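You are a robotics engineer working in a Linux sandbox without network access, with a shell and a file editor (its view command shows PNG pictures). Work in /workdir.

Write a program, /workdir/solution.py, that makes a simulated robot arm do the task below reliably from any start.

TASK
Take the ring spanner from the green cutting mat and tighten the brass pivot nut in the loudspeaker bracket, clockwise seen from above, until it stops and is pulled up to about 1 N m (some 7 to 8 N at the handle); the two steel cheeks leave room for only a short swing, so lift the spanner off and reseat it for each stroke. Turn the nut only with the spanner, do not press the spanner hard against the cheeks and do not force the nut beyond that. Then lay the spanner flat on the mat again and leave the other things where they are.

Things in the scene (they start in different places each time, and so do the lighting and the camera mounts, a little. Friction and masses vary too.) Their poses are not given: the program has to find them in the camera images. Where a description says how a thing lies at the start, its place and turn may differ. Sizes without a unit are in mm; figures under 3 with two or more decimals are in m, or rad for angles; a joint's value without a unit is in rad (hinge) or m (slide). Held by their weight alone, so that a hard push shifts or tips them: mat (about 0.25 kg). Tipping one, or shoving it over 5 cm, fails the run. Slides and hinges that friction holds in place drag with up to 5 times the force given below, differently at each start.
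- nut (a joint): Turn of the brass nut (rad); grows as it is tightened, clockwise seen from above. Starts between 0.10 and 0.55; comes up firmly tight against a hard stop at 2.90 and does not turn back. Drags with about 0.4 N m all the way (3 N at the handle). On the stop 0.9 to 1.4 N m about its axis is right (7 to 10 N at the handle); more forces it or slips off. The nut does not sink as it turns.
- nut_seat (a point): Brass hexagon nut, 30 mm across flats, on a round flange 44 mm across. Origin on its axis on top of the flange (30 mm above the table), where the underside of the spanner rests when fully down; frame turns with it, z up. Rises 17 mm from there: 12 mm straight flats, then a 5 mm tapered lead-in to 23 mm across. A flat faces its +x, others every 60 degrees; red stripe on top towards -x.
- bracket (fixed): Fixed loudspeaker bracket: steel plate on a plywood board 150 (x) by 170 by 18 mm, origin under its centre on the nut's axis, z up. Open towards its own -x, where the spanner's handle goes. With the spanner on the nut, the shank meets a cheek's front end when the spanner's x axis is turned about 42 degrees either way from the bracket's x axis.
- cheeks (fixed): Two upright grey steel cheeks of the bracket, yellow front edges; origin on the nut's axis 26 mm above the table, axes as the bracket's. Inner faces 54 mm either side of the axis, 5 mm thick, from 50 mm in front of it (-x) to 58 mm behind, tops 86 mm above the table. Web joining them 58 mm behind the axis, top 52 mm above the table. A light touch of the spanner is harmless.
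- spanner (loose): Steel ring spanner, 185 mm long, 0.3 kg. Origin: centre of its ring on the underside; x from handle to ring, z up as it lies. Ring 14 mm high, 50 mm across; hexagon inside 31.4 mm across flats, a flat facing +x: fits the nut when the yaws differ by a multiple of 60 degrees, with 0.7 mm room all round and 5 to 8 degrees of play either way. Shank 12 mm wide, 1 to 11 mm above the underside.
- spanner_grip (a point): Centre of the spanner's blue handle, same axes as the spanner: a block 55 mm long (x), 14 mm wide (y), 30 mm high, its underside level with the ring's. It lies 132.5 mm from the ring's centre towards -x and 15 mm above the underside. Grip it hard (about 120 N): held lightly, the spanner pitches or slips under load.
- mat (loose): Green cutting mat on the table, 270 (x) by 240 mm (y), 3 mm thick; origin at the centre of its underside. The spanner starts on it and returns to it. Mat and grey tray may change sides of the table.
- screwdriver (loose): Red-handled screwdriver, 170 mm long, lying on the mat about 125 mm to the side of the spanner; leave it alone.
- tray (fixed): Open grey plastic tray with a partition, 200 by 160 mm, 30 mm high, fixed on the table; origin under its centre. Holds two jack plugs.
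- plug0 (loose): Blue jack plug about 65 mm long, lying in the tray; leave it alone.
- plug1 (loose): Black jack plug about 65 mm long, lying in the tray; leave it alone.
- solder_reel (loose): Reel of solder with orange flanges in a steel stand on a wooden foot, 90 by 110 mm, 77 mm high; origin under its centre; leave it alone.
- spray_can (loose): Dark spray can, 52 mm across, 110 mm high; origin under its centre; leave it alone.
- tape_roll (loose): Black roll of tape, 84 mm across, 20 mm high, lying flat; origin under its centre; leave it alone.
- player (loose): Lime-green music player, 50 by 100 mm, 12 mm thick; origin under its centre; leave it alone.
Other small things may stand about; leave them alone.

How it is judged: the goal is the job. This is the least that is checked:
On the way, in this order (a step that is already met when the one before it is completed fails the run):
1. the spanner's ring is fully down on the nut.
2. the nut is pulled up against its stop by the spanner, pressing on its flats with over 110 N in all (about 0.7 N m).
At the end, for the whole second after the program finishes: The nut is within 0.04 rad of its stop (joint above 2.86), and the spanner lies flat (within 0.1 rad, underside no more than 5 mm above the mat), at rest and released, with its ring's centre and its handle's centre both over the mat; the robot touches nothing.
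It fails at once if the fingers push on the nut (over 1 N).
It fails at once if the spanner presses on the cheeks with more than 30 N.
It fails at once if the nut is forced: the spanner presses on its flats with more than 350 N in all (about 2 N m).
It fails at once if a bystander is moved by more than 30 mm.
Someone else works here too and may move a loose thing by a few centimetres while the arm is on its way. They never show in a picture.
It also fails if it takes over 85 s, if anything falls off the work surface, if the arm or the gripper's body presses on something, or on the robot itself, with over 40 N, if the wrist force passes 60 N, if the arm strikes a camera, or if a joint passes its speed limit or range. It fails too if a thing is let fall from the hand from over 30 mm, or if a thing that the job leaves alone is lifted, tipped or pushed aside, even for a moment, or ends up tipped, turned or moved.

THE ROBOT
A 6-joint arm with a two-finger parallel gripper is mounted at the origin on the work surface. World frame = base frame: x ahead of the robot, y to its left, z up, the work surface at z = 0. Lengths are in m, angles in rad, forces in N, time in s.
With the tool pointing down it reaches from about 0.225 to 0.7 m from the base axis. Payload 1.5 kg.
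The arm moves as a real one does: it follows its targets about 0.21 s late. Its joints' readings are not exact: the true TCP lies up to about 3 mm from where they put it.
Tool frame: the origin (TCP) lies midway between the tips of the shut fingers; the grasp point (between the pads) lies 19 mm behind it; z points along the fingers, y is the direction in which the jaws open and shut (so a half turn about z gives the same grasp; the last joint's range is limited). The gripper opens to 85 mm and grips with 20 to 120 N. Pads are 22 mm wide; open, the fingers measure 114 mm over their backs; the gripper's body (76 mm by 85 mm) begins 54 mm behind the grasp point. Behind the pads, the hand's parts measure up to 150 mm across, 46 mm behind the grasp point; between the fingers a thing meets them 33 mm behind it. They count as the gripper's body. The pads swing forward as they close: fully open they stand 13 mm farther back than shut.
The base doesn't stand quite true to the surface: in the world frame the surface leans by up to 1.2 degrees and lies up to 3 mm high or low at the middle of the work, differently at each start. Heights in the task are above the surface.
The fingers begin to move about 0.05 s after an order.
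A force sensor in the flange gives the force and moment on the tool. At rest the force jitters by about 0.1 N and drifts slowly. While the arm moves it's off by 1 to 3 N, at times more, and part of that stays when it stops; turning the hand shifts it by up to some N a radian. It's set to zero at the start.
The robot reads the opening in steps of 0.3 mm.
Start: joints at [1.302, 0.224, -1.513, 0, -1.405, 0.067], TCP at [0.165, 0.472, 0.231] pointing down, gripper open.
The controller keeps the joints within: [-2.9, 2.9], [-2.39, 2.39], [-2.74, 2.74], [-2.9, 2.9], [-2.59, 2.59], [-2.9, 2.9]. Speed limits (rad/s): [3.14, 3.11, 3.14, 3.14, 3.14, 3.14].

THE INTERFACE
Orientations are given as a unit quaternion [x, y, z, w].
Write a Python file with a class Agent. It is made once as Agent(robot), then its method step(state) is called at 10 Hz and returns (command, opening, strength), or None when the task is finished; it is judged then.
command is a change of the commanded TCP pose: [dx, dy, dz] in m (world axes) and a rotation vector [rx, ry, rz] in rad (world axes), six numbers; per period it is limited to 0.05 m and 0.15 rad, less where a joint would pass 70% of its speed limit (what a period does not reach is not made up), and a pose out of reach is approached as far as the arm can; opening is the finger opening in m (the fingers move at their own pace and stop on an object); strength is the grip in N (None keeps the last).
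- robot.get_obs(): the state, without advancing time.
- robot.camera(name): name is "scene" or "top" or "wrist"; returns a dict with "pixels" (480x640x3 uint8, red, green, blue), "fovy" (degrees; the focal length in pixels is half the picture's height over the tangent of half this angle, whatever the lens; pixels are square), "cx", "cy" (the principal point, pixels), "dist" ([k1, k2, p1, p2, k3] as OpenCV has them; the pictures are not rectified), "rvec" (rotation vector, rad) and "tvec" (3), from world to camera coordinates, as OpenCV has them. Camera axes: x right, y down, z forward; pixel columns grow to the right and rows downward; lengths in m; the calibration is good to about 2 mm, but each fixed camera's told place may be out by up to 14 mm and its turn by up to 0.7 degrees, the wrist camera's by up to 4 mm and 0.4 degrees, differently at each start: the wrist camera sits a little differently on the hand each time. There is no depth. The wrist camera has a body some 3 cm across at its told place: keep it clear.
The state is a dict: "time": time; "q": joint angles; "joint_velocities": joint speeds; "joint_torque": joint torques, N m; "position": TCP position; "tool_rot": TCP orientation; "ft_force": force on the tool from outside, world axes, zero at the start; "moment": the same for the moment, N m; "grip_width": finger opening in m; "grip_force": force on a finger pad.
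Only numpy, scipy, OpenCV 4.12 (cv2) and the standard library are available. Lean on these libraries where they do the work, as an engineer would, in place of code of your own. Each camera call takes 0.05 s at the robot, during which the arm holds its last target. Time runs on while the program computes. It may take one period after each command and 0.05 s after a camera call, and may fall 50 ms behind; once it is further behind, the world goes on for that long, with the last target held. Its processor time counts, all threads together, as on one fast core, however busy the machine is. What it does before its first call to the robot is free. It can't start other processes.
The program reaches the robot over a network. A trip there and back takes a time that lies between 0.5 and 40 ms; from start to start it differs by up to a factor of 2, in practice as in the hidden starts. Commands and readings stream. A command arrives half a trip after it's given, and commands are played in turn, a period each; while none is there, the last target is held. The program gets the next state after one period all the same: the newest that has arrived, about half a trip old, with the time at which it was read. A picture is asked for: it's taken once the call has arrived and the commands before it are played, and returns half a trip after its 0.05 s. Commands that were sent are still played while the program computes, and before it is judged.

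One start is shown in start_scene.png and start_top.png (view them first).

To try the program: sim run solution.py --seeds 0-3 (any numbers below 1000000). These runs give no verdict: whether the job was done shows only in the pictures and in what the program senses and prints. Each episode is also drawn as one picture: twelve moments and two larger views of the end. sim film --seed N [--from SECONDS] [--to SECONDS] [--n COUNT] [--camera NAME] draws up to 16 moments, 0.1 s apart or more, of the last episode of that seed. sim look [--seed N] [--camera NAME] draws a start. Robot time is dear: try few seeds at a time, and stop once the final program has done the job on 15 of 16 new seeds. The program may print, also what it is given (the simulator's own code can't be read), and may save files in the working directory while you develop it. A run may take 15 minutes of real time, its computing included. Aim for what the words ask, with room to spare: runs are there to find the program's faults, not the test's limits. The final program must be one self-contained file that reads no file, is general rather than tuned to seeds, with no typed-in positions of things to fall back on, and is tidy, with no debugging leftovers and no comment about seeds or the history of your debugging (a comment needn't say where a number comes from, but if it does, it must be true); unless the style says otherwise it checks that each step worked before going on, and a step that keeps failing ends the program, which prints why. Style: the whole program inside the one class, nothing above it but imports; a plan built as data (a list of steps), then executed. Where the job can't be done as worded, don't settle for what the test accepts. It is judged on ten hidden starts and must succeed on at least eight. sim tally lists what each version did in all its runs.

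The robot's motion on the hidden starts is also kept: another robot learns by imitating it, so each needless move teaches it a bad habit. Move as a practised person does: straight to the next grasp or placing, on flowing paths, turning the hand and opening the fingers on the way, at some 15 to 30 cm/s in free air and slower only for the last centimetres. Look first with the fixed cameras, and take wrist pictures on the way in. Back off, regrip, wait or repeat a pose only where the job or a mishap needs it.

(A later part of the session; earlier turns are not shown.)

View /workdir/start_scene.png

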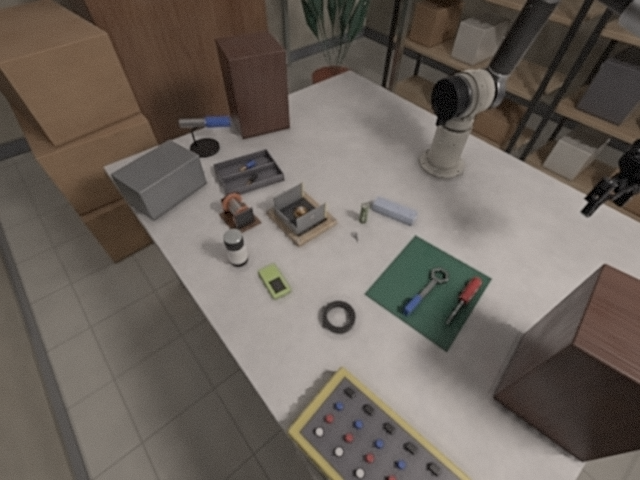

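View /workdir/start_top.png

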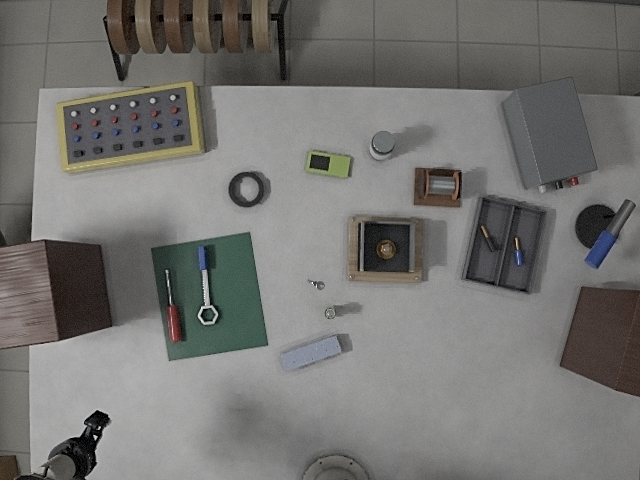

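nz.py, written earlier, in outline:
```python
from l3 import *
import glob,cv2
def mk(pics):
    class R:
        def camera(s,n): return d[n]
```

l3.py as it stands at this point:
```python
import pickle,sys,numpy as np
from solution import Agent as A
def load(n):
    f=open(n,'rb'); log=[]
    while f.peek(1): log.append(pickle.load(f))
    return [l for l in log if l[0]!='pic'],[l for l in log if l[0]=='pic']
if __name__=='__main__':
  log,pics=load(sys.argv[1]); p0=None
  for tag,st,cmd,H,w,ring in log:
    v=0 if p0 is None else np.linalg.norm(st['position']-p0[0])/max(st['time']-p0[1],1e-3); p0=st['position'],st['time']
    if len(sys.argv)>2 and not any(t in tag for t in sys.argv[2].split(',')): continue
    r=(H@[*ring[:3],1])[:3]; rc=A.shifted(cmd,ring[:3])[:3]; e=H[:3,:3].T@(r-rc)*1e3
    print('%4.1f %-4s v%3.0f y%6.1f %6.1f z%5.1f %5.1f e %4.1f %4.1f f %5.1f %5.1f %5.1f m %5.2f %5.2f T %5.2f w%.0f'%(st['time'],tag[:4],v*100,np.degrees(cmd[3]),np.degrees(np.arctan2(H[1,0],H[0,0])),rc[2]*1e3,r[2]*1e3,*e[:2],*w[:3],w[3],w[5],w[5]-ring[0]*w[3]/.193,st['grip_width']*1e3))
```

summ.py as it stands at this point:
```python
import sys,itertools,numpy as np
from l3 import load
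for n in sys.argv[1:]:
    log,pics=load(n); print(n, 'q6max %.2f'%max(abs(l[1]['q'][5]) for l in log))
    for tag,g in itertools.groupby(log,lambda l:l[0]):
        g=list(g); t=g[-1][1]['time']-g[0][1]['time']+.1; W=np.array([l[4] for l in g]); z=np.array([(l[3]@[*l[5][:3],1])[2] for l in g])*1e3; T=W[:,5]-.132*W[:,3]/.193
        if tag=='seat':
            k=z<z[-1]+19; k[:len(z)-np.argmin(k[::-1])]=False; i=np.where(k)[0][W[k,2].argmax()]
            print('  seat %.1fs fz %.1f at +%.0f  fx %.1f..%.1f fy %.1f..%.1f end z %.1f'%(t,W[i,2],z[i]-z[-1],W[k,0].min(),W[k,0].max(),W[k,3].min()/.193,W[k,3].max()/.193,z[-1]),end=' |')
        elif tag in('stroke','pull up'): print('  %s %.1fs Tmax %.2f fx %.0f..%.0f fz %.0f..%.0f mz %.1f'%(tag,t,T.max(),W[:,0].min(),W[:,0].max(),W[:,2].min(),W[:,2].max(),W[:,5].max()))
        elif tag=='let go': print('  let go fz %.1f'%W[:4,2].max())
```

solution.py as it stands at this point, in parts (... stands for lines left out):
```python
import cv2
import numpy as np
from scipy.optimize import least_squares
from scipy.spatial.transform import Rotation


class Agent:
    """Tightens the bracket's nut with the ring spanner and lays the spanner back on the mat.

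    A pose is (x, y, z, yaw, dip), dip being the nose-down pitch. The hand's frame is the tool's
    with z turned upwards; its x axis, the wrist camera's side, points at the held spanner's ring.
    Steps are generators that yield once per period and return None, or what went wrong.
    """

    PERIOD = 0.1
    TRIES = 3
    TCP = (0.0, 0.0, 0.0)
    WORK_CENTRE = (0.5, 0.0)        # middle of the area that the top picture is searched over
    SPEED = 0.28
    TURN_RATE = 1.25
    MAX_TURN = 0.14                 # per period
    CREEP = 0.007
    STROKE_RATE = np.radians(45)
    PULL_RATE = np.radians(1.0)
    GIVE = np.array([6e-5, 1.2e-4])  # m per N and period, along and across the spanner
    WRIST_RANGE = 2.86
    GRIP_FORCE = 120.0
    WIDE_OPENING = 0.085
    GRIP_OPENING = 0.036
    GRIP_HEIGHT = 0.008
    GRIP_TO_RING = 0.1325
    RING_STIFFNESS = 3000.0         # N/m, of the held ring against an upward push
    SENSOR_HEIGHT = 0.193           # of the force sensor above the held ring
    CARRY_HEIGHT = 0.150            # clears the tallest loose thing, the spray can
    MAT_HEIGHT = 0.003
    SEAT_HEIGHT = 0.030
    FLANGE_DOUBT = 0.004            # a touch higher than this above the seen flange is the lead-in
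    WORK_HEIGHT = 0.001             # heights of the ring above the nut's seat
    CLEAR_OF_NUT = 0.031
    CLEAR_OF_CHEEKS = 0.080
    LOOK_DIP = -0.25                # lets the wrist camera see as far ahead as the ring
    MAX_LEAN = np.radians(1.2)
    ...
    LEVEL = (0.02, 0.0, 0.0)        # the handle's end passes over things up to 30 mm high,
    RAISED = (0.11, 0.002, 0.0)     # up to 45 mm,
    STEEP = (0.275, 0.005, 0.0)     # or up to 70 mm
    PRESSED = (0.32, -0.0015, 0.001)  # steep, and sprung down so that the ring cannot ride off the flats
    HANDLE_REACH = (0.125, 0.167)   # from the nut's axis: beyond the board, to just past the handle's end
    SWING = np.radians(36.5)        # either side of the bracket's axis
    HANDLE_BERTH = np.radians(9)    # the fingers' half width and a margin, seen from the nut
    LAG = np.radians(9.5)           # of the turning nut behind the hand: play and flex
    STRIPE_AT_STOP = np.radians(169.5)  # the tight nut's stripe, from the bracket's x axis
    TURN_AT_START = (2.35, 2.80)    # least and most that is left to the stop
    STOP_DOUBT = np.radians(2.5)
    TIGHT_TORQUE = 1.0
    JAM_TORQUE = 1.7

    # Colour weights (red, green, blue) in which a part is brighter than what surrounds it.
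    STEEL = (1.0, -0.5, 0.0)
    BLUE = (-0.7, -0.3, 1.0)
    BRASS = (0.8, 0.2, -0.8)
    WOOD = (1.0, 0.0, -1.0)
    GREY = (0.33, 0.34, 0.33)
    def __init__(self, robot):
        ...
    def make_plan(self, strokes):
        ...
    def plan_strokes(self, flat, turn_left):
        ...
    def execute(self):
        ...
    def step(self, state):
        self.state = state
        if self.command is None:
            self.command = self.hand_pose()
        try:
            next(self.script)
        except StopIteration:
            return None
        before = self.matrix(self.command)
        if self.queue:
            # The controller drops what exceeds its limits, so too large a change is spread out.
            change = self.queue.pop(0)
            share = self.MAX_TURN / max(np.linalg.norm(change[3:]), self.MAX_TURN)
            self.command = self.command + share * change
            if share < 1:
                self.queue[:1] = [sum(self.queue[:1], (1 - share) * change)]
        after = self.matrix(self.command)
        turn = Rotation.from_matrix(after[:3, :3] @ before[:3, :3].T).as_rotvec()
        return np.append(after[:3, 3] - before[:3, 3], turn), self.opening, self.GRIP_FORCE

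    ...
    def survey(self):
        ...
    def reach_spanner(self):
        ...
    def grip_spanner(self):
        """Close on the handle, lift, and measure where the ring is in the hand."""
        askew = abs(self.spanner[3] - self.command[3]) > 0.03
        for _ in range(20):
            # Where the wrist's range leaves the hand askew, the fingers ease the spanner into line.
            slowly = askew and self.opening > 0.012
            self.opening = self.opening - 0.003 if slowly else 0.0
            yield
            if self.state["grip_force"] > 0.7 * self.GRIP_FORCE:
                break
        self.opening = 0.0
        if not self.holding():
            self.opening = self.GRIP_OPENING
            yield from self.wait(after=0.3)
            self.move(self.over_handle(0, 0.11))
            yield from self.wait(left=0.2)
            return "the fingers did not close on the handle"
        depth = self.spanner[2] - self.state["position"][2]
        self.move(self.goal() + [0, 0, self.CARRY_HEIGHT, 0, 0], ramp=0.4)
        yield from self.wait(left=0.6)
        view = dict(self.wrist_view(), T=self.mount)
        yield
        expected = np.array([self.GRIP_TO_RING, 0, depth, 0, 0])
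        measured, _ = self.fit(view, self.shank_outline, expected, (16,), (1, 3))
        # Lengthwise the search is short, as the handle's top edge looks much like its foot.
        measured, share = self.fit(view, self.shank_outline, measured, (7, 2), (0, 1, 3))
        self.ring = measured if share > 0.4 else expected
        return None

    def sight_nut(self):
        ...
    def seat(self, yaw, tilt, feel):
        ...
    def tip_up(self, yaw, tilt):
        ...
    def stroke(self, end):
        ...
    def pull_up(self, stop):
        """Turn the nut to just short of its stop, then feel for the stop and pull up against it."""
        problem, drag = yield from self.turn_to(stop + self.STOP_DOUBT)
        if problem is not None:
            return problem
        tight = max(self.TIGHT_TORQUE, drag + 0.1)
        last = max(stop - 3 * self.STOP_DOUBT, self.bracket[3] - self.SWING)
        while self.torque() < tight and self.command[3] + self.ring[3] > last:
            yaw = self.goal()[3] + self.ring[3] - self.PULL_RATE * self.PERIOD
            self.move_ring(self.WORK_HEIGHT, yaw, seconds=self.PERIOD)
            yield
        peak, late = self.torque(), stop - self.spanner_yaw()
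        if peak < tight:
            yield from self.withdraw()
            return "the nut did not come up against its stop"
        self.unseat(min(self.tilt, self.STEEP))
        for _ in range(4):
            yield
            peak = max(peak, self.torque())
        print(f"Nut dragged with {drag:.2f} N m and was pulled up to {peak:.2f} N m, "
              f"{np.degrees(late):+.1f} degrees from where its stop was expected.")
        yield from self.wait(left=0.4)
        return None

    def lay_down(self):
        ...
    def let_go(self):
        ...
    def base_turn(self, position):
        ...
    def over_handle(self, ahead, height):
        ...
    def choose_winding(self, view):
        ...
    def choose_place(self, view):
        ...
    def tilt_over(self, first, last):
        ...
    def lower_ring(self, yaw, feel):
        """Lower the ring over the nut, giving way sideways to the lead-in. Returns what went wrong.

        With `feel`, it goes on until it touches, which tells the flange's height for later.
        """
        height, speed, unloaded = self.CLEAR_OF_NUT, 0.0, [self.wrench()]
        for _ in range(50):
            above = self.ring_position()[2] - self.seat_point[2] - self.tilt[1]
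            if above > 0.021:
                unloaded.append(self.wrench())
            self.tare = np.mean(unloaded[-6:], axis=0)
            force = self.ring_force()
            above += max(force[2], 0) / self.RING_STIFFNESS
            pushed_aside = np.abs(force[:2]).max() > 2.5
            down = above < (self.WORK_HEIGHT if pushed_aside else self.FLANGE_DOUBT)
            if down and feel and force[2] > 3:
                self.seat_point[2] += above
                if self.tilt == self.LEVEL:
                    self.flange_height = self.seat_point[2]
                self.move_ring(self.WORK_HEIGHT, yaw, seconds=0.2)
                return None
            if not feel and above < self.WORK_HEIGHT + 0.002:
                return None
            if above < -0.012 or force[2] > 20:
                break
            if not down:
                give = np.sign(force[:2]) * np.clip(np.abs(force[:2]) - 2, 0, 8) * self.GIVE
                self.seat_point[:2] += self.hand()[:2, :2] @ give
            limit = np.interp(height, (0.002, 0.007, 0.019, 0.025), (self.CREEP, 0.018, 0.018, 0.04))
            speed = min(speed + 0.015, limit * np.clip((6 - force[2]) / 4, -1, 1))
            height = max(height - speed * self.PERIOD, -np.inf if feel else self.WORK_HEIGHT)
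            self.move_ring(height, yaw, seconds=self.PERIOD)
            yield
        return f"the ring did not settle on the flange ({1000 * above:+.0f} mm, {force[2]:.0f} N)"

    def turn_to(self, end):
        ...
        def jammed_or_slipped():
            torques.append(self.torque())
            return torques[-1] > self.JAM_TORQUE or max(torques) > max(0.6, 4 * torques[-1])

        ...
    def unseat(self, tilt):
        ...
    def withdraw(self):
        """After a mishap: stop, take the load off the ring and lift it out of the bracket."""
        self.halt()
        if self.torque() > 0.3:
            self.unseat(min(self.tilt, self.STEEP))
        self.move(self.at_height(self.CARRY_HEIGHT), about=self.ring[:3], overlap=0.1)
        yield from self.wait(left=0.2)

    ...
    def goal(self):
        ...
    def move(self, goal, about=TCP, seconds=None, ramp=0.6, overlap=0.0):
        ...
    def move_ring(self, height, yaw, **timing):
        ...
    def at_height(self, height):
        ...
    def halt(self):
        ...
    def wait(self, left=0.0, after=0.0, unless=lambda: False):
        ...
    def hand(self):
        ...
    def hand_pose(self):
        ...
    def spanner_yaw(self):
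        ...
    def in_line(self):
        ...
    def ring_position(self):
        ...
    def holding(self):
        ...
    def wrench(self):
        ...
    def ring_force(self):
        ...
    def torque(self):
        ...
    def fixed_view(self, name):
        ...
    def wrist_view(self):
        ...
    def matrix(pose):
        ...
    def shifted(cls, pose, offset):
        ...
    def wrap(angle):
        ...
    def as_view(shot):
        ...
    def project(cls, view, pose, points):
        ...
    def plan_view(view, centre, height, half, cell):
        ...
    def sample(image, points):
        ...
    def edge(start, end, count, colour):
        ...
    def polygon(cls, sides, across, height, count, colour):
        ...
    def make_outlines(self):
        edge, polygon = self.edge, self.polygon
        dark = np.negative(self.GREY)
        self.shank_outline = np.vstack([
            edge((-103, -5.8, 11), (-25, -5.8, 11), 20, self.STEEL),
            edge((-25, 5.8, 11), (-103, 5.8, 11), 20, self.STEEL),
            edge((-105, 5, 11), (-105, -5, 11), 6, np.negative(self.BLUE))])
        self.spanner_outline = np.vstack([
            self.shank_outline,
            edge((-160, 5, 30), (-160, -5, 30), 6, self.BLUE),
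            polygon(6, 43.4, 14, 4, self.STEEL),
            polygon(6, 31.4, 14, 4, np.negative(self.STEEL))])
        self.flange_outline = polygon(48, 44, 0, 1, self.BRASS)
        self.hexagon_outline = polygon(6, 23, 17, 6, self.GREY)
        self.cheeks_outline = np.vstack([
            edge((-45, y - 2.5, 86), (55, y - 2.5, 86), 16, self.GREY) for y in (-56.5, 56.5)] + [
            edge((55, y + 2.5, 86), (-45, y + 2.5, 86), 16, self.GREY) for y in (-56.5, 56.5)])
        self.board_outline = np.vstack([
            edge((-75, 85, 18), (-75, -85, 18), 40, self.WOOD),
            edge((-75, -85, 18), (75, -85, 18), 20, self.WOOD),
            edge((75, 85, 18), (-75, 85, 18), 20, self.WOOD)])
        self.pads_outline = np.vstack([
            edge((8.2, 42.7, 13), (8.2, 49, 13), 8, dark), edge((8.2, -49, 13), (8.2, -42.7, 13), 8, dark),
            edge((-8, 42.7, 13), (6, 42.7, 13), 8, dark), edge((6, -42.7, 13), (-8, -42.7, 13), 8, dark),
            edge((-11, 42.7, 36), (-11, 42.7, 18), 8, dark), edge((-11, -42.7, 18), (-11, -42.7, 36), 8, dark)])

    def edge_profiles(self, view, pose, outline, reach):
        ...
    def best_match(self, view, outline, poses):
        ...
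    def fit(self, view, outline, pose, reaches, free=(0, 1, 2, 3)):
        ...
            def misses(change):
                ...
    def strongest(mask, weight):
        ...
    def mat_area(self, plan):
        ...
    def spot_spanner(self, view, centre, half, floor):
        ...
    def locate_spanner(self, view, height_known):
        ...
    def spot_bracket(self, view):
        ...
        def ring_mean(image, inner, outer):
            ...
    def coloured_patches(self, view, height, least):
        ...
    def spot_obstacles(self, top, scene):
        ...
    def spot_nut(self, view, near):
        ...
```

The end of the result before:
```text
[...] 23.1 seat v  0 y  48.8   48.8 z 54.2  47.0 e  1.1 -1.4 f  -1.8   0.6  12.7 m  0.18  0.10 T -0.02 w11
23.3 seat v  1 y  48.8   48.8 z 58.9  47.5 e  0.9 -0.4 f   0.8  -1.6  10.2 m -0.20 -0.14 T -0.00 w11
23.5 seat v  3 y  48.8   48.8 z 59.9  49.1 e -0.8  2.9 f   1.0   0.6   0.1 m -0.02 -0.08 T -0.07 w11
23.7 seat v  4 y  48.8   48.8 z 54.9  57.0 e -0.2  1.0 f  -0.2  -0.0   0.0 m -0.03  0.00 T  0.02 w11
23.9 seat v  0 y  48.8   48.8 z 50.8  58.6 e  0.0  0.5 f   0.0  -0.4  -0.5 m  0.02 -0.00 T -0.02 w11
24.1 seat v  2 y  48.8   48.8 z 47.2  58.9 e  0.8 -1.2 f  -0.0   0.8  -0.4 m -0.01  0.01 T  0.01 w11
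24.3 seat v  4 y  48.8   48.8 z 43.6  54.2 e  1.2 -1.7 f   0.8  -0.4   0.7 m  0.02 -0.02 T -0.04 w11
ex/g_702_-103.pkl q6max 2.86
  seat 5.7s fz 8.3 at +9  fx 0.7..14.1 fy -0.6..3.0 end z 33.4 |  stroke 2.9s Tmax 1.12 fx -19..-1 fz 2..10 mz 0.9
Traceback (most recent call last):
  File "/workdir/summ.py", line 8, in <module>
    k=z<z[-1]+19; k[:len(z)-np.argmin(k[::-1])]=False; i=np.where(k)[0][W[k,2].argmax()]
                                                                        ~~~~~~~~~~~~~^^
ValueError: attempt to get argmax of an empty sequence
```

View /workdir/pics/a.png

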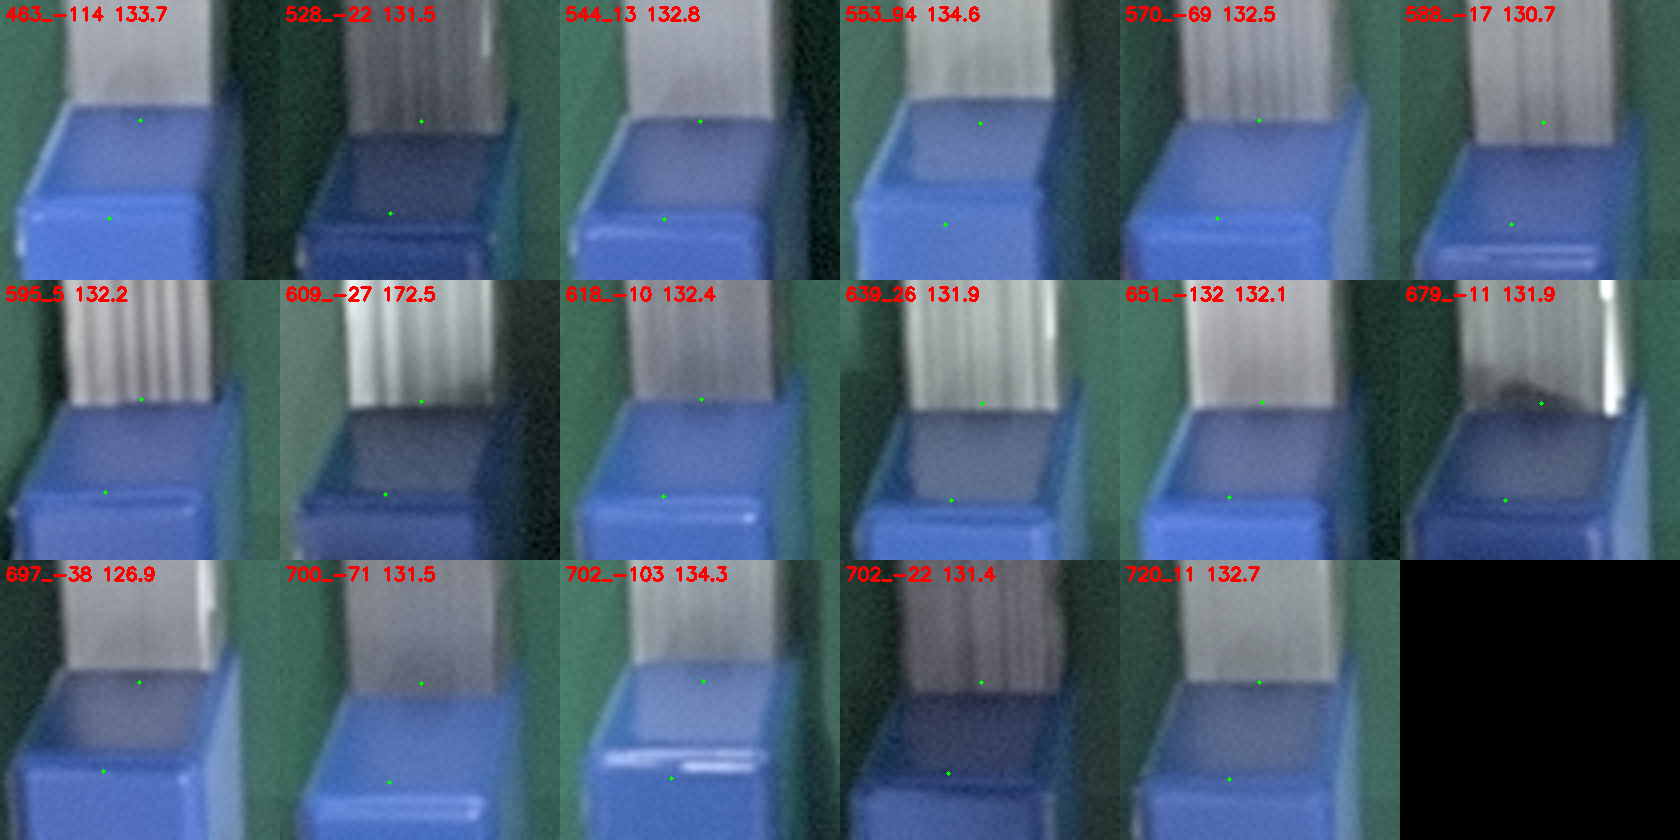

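```bash
cd /workdir && python3 - <<'E'
from nz import *
for n in sorted(glob.glob('old/g_*')):
    log,pics=load(n); i=next((i for i,l in enumerate(log) if l[0] in('stroke','tip up')),None)
    L=[l for l in log if l[0] in('stroke','pull up') and l[4][5]-l[5][0]*l[4][3]/.193>.4]
    if len(L)<25: continue
    rp=lambda l:(l[3]@[*l[5][:3],1])[:2]
    X=np.array([l[3][:2,0] for l in L]); P=np.array([rp(l) for l in L]); F=np.array([l[4][0] for l in L])
    c=np.linalg.lstsq(X,(P*X).sum(1)+F/7000,rcond=None)[0]
    j=next(k for k in range(i,len(log)) if log[k][0]!=log[i][0]); S=[l for l in log[i:j] if l[4][5]-l[5][0]*l[4][3]/.193>.3]
    print(n,'cmd',(A.shifted(log[i+3][2],log[i][5][:3])[:2]-c)*1e3,'meas',(rp(log[i])-c)*1e3,'stroke',(np.mean([rp(l) for l in S],0)-c)*1e3)
E
python3 l3.py ex/g_702_-103.pkl | awk '$1>11.4&&$1<15.8&&NR%2==0'
```

```text
old/g_463_-114.pkl cmd [-0.6 -1.8] meas [-0.3 -1.7] stroke [-2.1 -4.2]
old/g_528_-22.pkl cmd [ 1.6 -0.8] meas [ 1.  -0.5] stroke [-0.3 -2.4]
old/g_544_13.pkl cmd [-2.7 -1.5] meas [-1.9 -1.2] stroke [-1.3 -2.5]
old/g_570_-69.pkl cmd [ 1.2 -3. ] meas [ 1.  -2.6] stroke [-1.  -3.6]
old/g_588_-17.pkl cmd [-0.8 -0.5] meas [-0.4 -0.3] stroke [-0.4 -0.8]
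old/g_595_5.pkl cmd [-1.9 -0.3] meas [-1.8 -0.1] stroke [-1.8 -1.9]
old/g_618_-10.pkl cmd [ 1.9 -0.7] meas [ 1.2 -0.5] stroke [ 0.1 -2.1]
old/g_639_26.pkl cmd [-0.8 -0.9] meas [-0.7 -0.7] stroke [-1.5 -2.5]
old/g_651_-132.pkl cmd [-0.9  2.6] meas [-0.5  2.5] stroke [-0.6  1.1]
old/g_679_-11.pkl cmd [0.7 1.6] meas [0.7 1.6] stroke [0. 0.]
old/g_700_-71.pkl cmd [0.3 1.2] meas [0.5 0.6] stroke [-0.4 -0.3]
old/g_702_-103.pkl cmd [4.9 4.6] meas [0.4 1.2] stroke [ 0.4 -0.2]
old/g_702_-22.pkl cmd [ 2. -2.] meas [ 1.5 -1.6] stroke [ 0.2 -2.7]
old/g_720_11.pkl cmd [-2.3 -0.1] meas [-2.   0.2] stroke [-1.2 -1.6]
11.5 seat v  3 y  32.0   32.0 z 44.6  51.8 e  0.2  0.3 f   0.7   1.0  -0.1 m -0.01 -0.01 T -0.00 w11
11.7 seat v  2 y  32.0   32.0 z 41.0  48.5 e  1.0 -0.3 f   2.5   0.7   2.1 m -0.01  0.01 T  0.02 w11
11.9 seat v  2 y  32.0   32.0 z 39.5  45.4 e  1.2 -0.7 f   4.6   0.4   4.9 m -0.00  0.05 T  0.05 w11
12.1 seat v  1 y  32.0   32.0 z 40.0  43.2 e  1.3 -1.0 f   5.8   1.4   6.7 m  0.24  0.18 T  0.01 w11
12.3 seat v  0 y  32.0   32.0 z 41.6  42.6 e  1.0 -1.1 f   6.1   1.3   7.9 m  0.28  0.19 T -0.00 w11
12.5 seat v  0 y  32.0   32.0 z 43.2  42.6 e  0.5 -1.1 f   6.1   1.4   7.8 m  0.28  0.19 T -0.01 w11
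12.7 seat v  0 y  32.0   32.0 z 45.0  42.6 e  0.1 -1.1 f   6.0   1.4   7.9 m  0.27  0.19 T  0.00 w11
12.9 seat v  0 y  32.0   32.0 z 46.8  42.6 e -0.4 -1.0 f   6.0   1.4   7.9 m  0.28  0.19 T -0.00 w11
13.1 seat v  1 y  32.0   32.0 z 47.6  43.2 e -1.1 -1.0 f   8.1   0.8   6.5 m  0.27  0.19 T  0.00 w11
13.3 seat v  0 y  32.0   32.0 z 46.5  44.0 e -1.9 -1.1 f   8.9   1.9   4.3 m  0.30  0.24 T  0.03 w11
13.5 seat v  0 y  32.0   32.0 z 44.6  44.5 e -2.6 -1.3 f   7.8   1.9   3.8 m  0.36  0.28 T  0.03 w11
13.7 seat v  0 y  32.0   31.9 z 42.9  44.3 e -3.1 -1.6 f   5.7   2.2   4.9 m  0.45  0.34 T  0.03 w11
13.9 seat v  1 y  32.0   31.9 z 43.5  42.8 e -3.5 -1.7 f   5.0   3.0   7.1 m  0.47  0.33 T -0.00 w11
14.1 seat v  0 y  32.0   31.9 z 45.5  42.3 e -3.6 -2.0 f   3.6   3.3   8.2 m  0.57  0.39 T -0.01 w11
14.3 seat v  1 y  32.0   31.9 z 43.1  42.0 e -3.4 -1.3 f   5.1   1.8   0.3 m  0.25  0.17 T -0.00 w11
14.5 seat v  0 y  32.0   31.9 z 39.5  41.8 e -3.9 -1.4 f   5.4   1.8   1.0 m  0.33  0.23 T -0.00 w11
14.7 seat v  1 y  32.0   31.8 z 35.9  39.1 e -5.4 -0.6 f   8.6  -1.0   1.0 m -0.11 -0.06 T  0.01 w11
14.9 seat v  2 y  32.0   31.8 z 33.4  35.4 e -6.3 -0.3 f   6.5  -1.0   1.6 m -0.03 -0.02 T -0.00 w11
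15.1 stro v  1 y  32.0   31.7 z 34.3  32.8 e -5.6 -0.5 f  -1.2   0.2   5.3 m -0.05  0.04 T  0.07 w11
15.3 stro v  0 y  30.8   31.9 z 35.6  32.0 e -5.1 -0.8 f -10.0   1.9   7.8 m  0.13  0.11 T  0.02 w11
15.5 stro v  0 y  25.9   31.4 z 35.6  31.9 e -5.0 -1.6 f -14.8   2.9   8.3 m  0.53  0.39 T  0.02 w11
15.7 stro v  5 y  18.1   28.7 z 35.6  30.8 e -5.2 -2.8 f -13.7   2.5   9.6 m  0.45  0.59 T  0.28 w11
```

```bash
cd /workdir && python3 - <<'E'
s=open('solution.py').read()
def r(a,b,n=1):
    global s
    assert s.count(a)==n,(a,s.count(a))
    s=s.replace(a,b)
i=s.index("        expected = np.array([self.GRIP_TO_RING, 0, depth"); j=s.index("        return None",i)
s=s[:i]+'''        self.ring = np.array([self.GRIP_TO_RING, 0, depth, 0, 0])
        # The shank's sides tell its line and the handle's foot its place along that line.
        for outline, reaches, free in ((self.shank_outline, (16, 5, 2), (1, 3)), (self.foot_outline, (10, 2), (0,))):
            measured, share = self.fit(view, outline, self.ring, reaches, free)
            if share > 0.4:
                self.ring = measured
'''+s[j:]
r('''            edge((-25, 5.8, 11), (-103, 5.8, 11), 20, self.STEEL),
            edge((-105, 5, 11), (-105, -5, 11), 6, np.negative(self.BLUE))])
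        self.spanner_outline = np.vstack([
            self.shank_outline,
''','''            edge((-25, 5.8, 11), (-103, 5.8, 11), 20, self.STEEL)])
        self.foot_outline = edge((-105, 5, 11), (-105, -5, 11), 20, (1.0, 0.0, -0.5))
        self.spanner_outline = np.vstack([
            self.shank_outline,
            edge((-105, 5, 11), (-105, -5, 11), 6, np.negative(self.BLUE)),
''')
r("for _ in range(50):","for _ in range(75):")
r('''            if down and feel and force[2] > 3:
                self.seat_point[2] += above
                if self.tilt == self.LEVEL:
                    self.flange_height = self.seat_point[2]
                self.move_ring(self.WORK_HEIGHT, yaw, seconds=0.2)
                return None
            if not feel and above < self.WORK_HEIGHT + 0.002:
                return None
''','''            if (down and force[2] > 3) if feel else above < self.WORK_HEIGHT + 0.002:
                # Giving way can carry the command past the nut; the seated ring shows where it is.
                self.seat_point[:2] = self.ring_position()[:2]
                if feel:
                    self.seat_point[2] += above
                    self.flange_height = self.seat_point[2] if self.tilt == self.LEVEL else None
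                self.move_ring(self.WORK_HEIGHT, yaw, seconds=0.2 if feel else self.PERIOD)
                return None
''')
i=s.index("        tight = max(self.TIGHT_TORQUE"); j=s.index("        self.unseat(min",i)
s=s[:i]+'''        last = max(stop - 3 * self.STOP_DOUBT, self.bracket[3] - self.SWING)
        # The stop shows as a rise over the last second's torque. The reading drifts as the arm
        # settles, so at first a larger rise is asked for.
        torques = [drag + self.STOP_RISE] * 11
        while self.torque() < max(self.TIGHT_TORQUE, min(np.median(torques[-11:-3]), torques[0]) + self.STOP_RISE):
            if self.command[3] + self.ring[3] < last:
                yield from self.withdraw()
                return "the nut did not come up against its stop"
            torques.append(self.torque())
            yaw = self.goal()[3] + self.ring[3] - self.PULL_RATE * self.PERIOD
            self.move_ring(self.WORK_HEIGHT, yaw, seconds=self.PERIOD)
            yield
        peak, late = self.torque(), stop - self.spanner_yaw()
'''+s[j:]
r("    JAM_TORQUE","    STOP_RISE = 0.11\n    JAM_TORQUE")
open('solution.py','w').write(s)
E
python3 - <<'E'
from nz import *
for n in sorted(glob.glob('old/g_*')):
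    log,pics=load(n); a=mk(pics); p=[p for p in pics if p[1]=='grip'][0]; v=dict(a.as_view(p[3]),T=a.mount); r=log[-1][5]
    m,s1=a.fit(v,a.shank_outline,[.1325,0,r[2],0,0],(16,5,2),(1,3)); m,sh=a.fit(v,a.foot_outline,m,(10,2),(0,)); print(n,r*U,m*U,'%.2f %.2f'%(s1,sh))
E
rm -f ex/g_*; cat solution.py dev_tail.py > dev.py; sim run dev.py --seeds 405,409,411,413 | grep -v -e 'spanner \[' -e drawn -e printed; sim tally | tail -2; python3 summ.py ex/g_*;  for f in ex/g_*; do python3 l3.py $f pull | awk '{printf "%s ",$(NF-1)}' | tail -c 170; echo; done
```

```text
old/g_463_-114.pkl [133.7  -0.6  -9.3  -0.5   0. ] [133.8  -0.5  -9.3  -0.4   0. ] 0.95 1.00
old/g_528_-22.pkl [131.5  -0.4  -9.2  -0.2   0. ] [131.5  -0.4  -9.2  -0.2   0. ] 0.95 1.00
old/g_544_13.pkl [132.8  -0.4  -9.3  -0.4   0. ] [132.8  -0.3  -9.3  -0.2   0. ] 0.87 1.00
old/g_553_94.pkl [134.6  -0.9  -9.3  -0.4   0. ] [134.6  -1.3  -9.3  -0.9   0. ] 0.68 1.00
old/g_570_-69.pkl [132.5  -0.7  -9.3  -0.5   0. ] [132.5  -0.7  -9.3  -0.5   0. ] 0.83 1.00
old/g_588_-17.pkl [130.7  -0.2  -8.9   0.1   0. ] [130.7  -0.2  -8.9   0.1   0. ] 0.57 1.00
old/g_595_5.pkl [132.2  -0.4  -9.3  -0.3   0. ] [132.3  -0.4  -9.3  -0.3   0. ] 0.76 1.00
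old/g_609_-27.pkl [172.5  -0.3  -9.3  -0.2   0. ] [132.2  -0.6  -9.3  -0.5   0. ] 0.95 1.00
old/g_618_-10.pkl [132.4  -0.8  -9.3  -0.7   0. ] [132.4  -0.4  -9.3  -0.3   0. ] 0.74 1.00
old/g_639_26.pkl [131.9  -0.1  -9.3  -0.2   0. ] [132.   -0.1  -9.3  -0.2   0. ] 1.00 1.00
old/g_651_-132.pkl [132.1  -0.4  -9.2  -0.2   0. ] [132.1  -0.4  -9.2  -0.2   0. ] 0.95 1.00
old/g_679_-11.pkl [131.9  -0.7  -9.3  -0.3   0. ] [133.2  -0.7  -9.3  -0.3   0. ] 0.92 0.30
old/g_697_-38.pkl [126.9  -0.6  -9.2  -0.1   0. ] [133.6  -0.5  -9.2  -0.1   0. ] 1.00 1.00
old/g_700_-71.pkl [131.5  -0.7  -9.3  -0.5   0. ] [131.5  -0.6  -9.3  -0.4   0. ] 0.89 1.00
old/g_702_-103.pkl [134.3  -1.6  -8.9  -0.5   0. ] [134.3  -1.5  -8.9  -0.4   0. ] 0.53 1.00
old/g_702_-22.pkl [131.4  -0.6  -9.2  -0.4   0. ] [131.7  -0.3  -9.2  -0.1   0. ] 0.84 1.00
old/g_720_11.pkl [132.7  -0.5  -9.4  -0.1   0. ] [132.6  -0.5  -9.4  -0.1   0. ] 0.87 1.00
seed 405: ran (38.33 s)
  peaks (forces smoothed over 0.04 s; joint_speed as a share of its limit): {'wrist_N': 18.17, 'joint_speed': 0.5}
    ex/g_702_-103.pkl
    9.4 strokes [ 16.1 -36.5  33.  -36.5  33.  -20. ] bracket yaw 15.3 top 15.3 seat [702.4 -87.8  30.7] ring [134.3  -1.5  -8.9  -0.4   0. ]
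    Nut dragged with 0.89 N m and was pulled up to 1.14 N m, -1.1 degrees from where its stop was expected.
    Done: the nut is tight and the spanner is back on the mat.
seed 409: ran (37.85 s)
  peaks (forces smoothed over 0.04 s; joint_speed as a share of its limit): {'wrist_N': 21.38, 'joint_speed': 0.43}
    ex/g_588_-17.pkl
    9.3 strokes [ 25.8 -36.5  33.  -36.5  33.  -20. ] bracket yaw 15.1 top 14.6 seat [601.4 -17.7  29.5] ring [130.7  -0.2  -8.9   0.1   0. ]
    Nut dragged with 0.92 N m and was pulled up to 1.08 N m, -0.2 degrees from where its stop was expected.
    Done: the nut is tight and the spanner is back on the mat.
seed 411: ran (67.97 s)
  peaks (forces smoothed over 0.04 s; joint_speed as a share of its limit): {'wrist_N': 24.07, 'joint_speed': 0.5}
    ex/g_553_94.pkl
    7.7 strokes [ 22.8 -36.5  33.  -36.5  33.  -20. ] bracket yaw 10.1 top 9.5 seat [560.6  78.   31.9] ring [134.6  -1.3  -9.3  -0.9   0. ]
    26.4 s: step 'stroke' failed: the ring slipped during its swing
    27.9 strokes [-13.2 -36.5  33.  -20. ] bracket yaw 10.3 top 9.5 seat [561.8  78.8  31.9] ring [134.6  -1.3  -9.3  -0.9   0. ]
    50.9 s: step 'pull up' failed: the nut did not come up against its stop
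    52.2 strokes [ -3.3 -20. ] bracket yaw 10.4 top 9.5 seat [561.9  78.7  31.9] ring [134.6  -1.3  -9.3  -0.9   0. ]
    Nut dragged with 1.00 N m and was pulled up to 1.12 N m, +1.3 degrees from where its stop was expected.
    Done: the nut is tight and the spanner is back on the mat.
seed 413: ran (37.04 s)
  peaks (forces smoothed over 0.04 s; joint_speed as a share of its limit): {'wrist_N': 19.5, 'joint_speed': 0.44}
    ex/g_609_-27.pkl
    9.6 strokes [ 16.  -36.5  33.  -36.5  33.  -20. ] bracket yaw -16.6 top -17.4 seat [590.4 -28.7  29.6] ring [132.2  -0.6  -9.3  -0.5   0. ]
    Nut dragged with 0.95 N m and was pulled up to 1.15 N m, -0.6 degrees from where its stop was expected.
    Done: the nut is tight and the spanner is back on the mat.
4 run
version 33, dev.py: 4 runs, on seeds 405,409,411,413; peak wrist force 24 N, highest fall 0 mm, largest shift of a thing to be left alone 0 mm
The program as it stands hasn't run.
ex/g_553_94.pkl q6max 2.51
  seat 6.6s fz 7.8 at +8  fx -6.1..8.6 fy -3.3..0.5 end z 37.0 |  stroke 3.4s Tmax 1.25 fx -19..5 fz 1..17 mz 0.7
  seat 4.5s fz 2.4 at +0  fx -5.5..0.2 fy -0.7..0.0 end z 31.1 |  stroke 3.4s Tmax 1.21 fx -14..17 fz -1..15 mz 0.7
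  seat 3.2s fz 1.9 at +4  fx -0.3..2.7 fy -1.6..0.1 end z 35.4 |  stroke 2.1s Tmax 1.03 fx 2..14 fz -2..3 mz 0.9
  seat 3.7s fz 0.9 at +1  fx -0.5..0.5 fy -0.7..0.1 end z 35.3 |  pull up 13.3s Tmax 1.18 fx -5..17 fz -2..13 mz 0.9
  seat 3.2s fz 1.0 at +4  fx -0.4..1.9 fy -1.5..0.1 end z 35.4 |  pull up 5.7s Tmax 1.11 fx -0..9 fz -1..3 mz 0.8
  let go fz 4.1
ex/g_588_-17.pkl q6max 2.86
  seat 4.0s fz 3.1 at +12  fx 0.2..2.6 fy -0.0..1.4 end z 27.7 |  stroke 3.1s Tmax 1.05 fx -2..10 fz -7..5 mz 1.2
  seat 3.1s fz 1.9 at +8  fx -0.4..3.4 fy -0.1..2.4 end z 31.8 |  stroke 3.1s Tmax 1.05 fx -6..6 fz -5..5 mz 1.6
  seat 3.3s fz 4.5 at +8  fx -0.0..7.1 fy -0.2..4.3 end z 31.1 |  pull up 5.6s Tmax 1.08 fx -6..14 fz 1..5 mz 1.9
  let go fz 4.3
ex/g_609_-27.pkl q6max 2.47
  seat 3.6s fz 2.8 at +0  fx -0.9..3.4 fy -0.8..0.1 end z 30.3 |  stroke 2.9s Tmax 0.99 fx -2..20 fz -6..6 mz 1.0
  seat 3.5s fz 1.0 at +6  fx -0.2..0.5 fy -0.7..0.1 end z 34.6 |  stroke 3.1s Tmax 1.03 fx -6..8 fz -2..5 mz 1.2
  seat 3.1s fz 0.8 at +6  fx -0.6..0.4 fy -0.3..0.1 end z 34.7 |  pull up 4.6s Tmax 1.15 fx -2..6 fz -4..5 mz 1.1
  let go fz 3.9
ex/g_702_-103.pkl q6max 2.86
  seat 5.5s fz 8.3 at +8  fx 0.7..14.1 fy -0.4..2.6 end z 34.3 |  stroke 2.9s Tmax 1.05 fx -8..8 fz -5..7 mz 0.9
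  seat 3.2s fz 3.8 at +7  fx -0.2..8.4 fy -0.1..2.2 end z 38.0 |  stroke 3.1s Tmax 1.04 fx -2..13 fz -4..6 mz 1.3
  seat 3.3s fz 3.9 at +8  fx -0.2..9.3 fy -0.1..3.4 end z 37.3 |  pull up 4.1s Tmax 1.13 fx -1..12 fz -5..5 mz 1.3
  let go fz 3.8
1.00 1.00 1.00 1.01 1.00 1.00 0.99 1.01 1.01 1.02 1.02 1.00 1.00 1.01 1.00 1.00 0.99 1.00 0.99 0.99 0.98 1.00 1.00 0.98 0.99 0.98 1.02 1.06 1.08 1.12 1.08 1.02 0.31 0.16 
0.93 0.92 0.92 0.91 0.92 0.93 0.92 0.91 0.89 0.91 0.91 0.90 0.91 0.91 0.91 0.90 0.90 0.91 0.90 0.91 0.90 0.89 0.90 0.87 0.88 0.90 0.88 0.90 0.92 1.02 1.08 1.03 0.25 0.08 
0.91 0.94 0.93 0.93 0.95 0.94 0.94 0.95 0.95 0.93 0.92 0.95 0.95 0.95 0.95 0.94 0.95 0.94 0.95 0.95 0.94 0.94 0.92 0.93 0.92 0.94 0.92 0.94 1.02 1.11 1.15 1.07 0.54 0.13 
1.05 1.02 1.00 0.98 0.96 0.97 0.90 0.89 0.89 0.88 0.86 0.86 0.92 0.96 0.98 0.97 0.98 0.96 0.99 0.99 0.99 1.00 1.02 1.02 1.01 1.01 1.00 1.02 1.02 1.13 1.14 1.10 0.56 0.20
```

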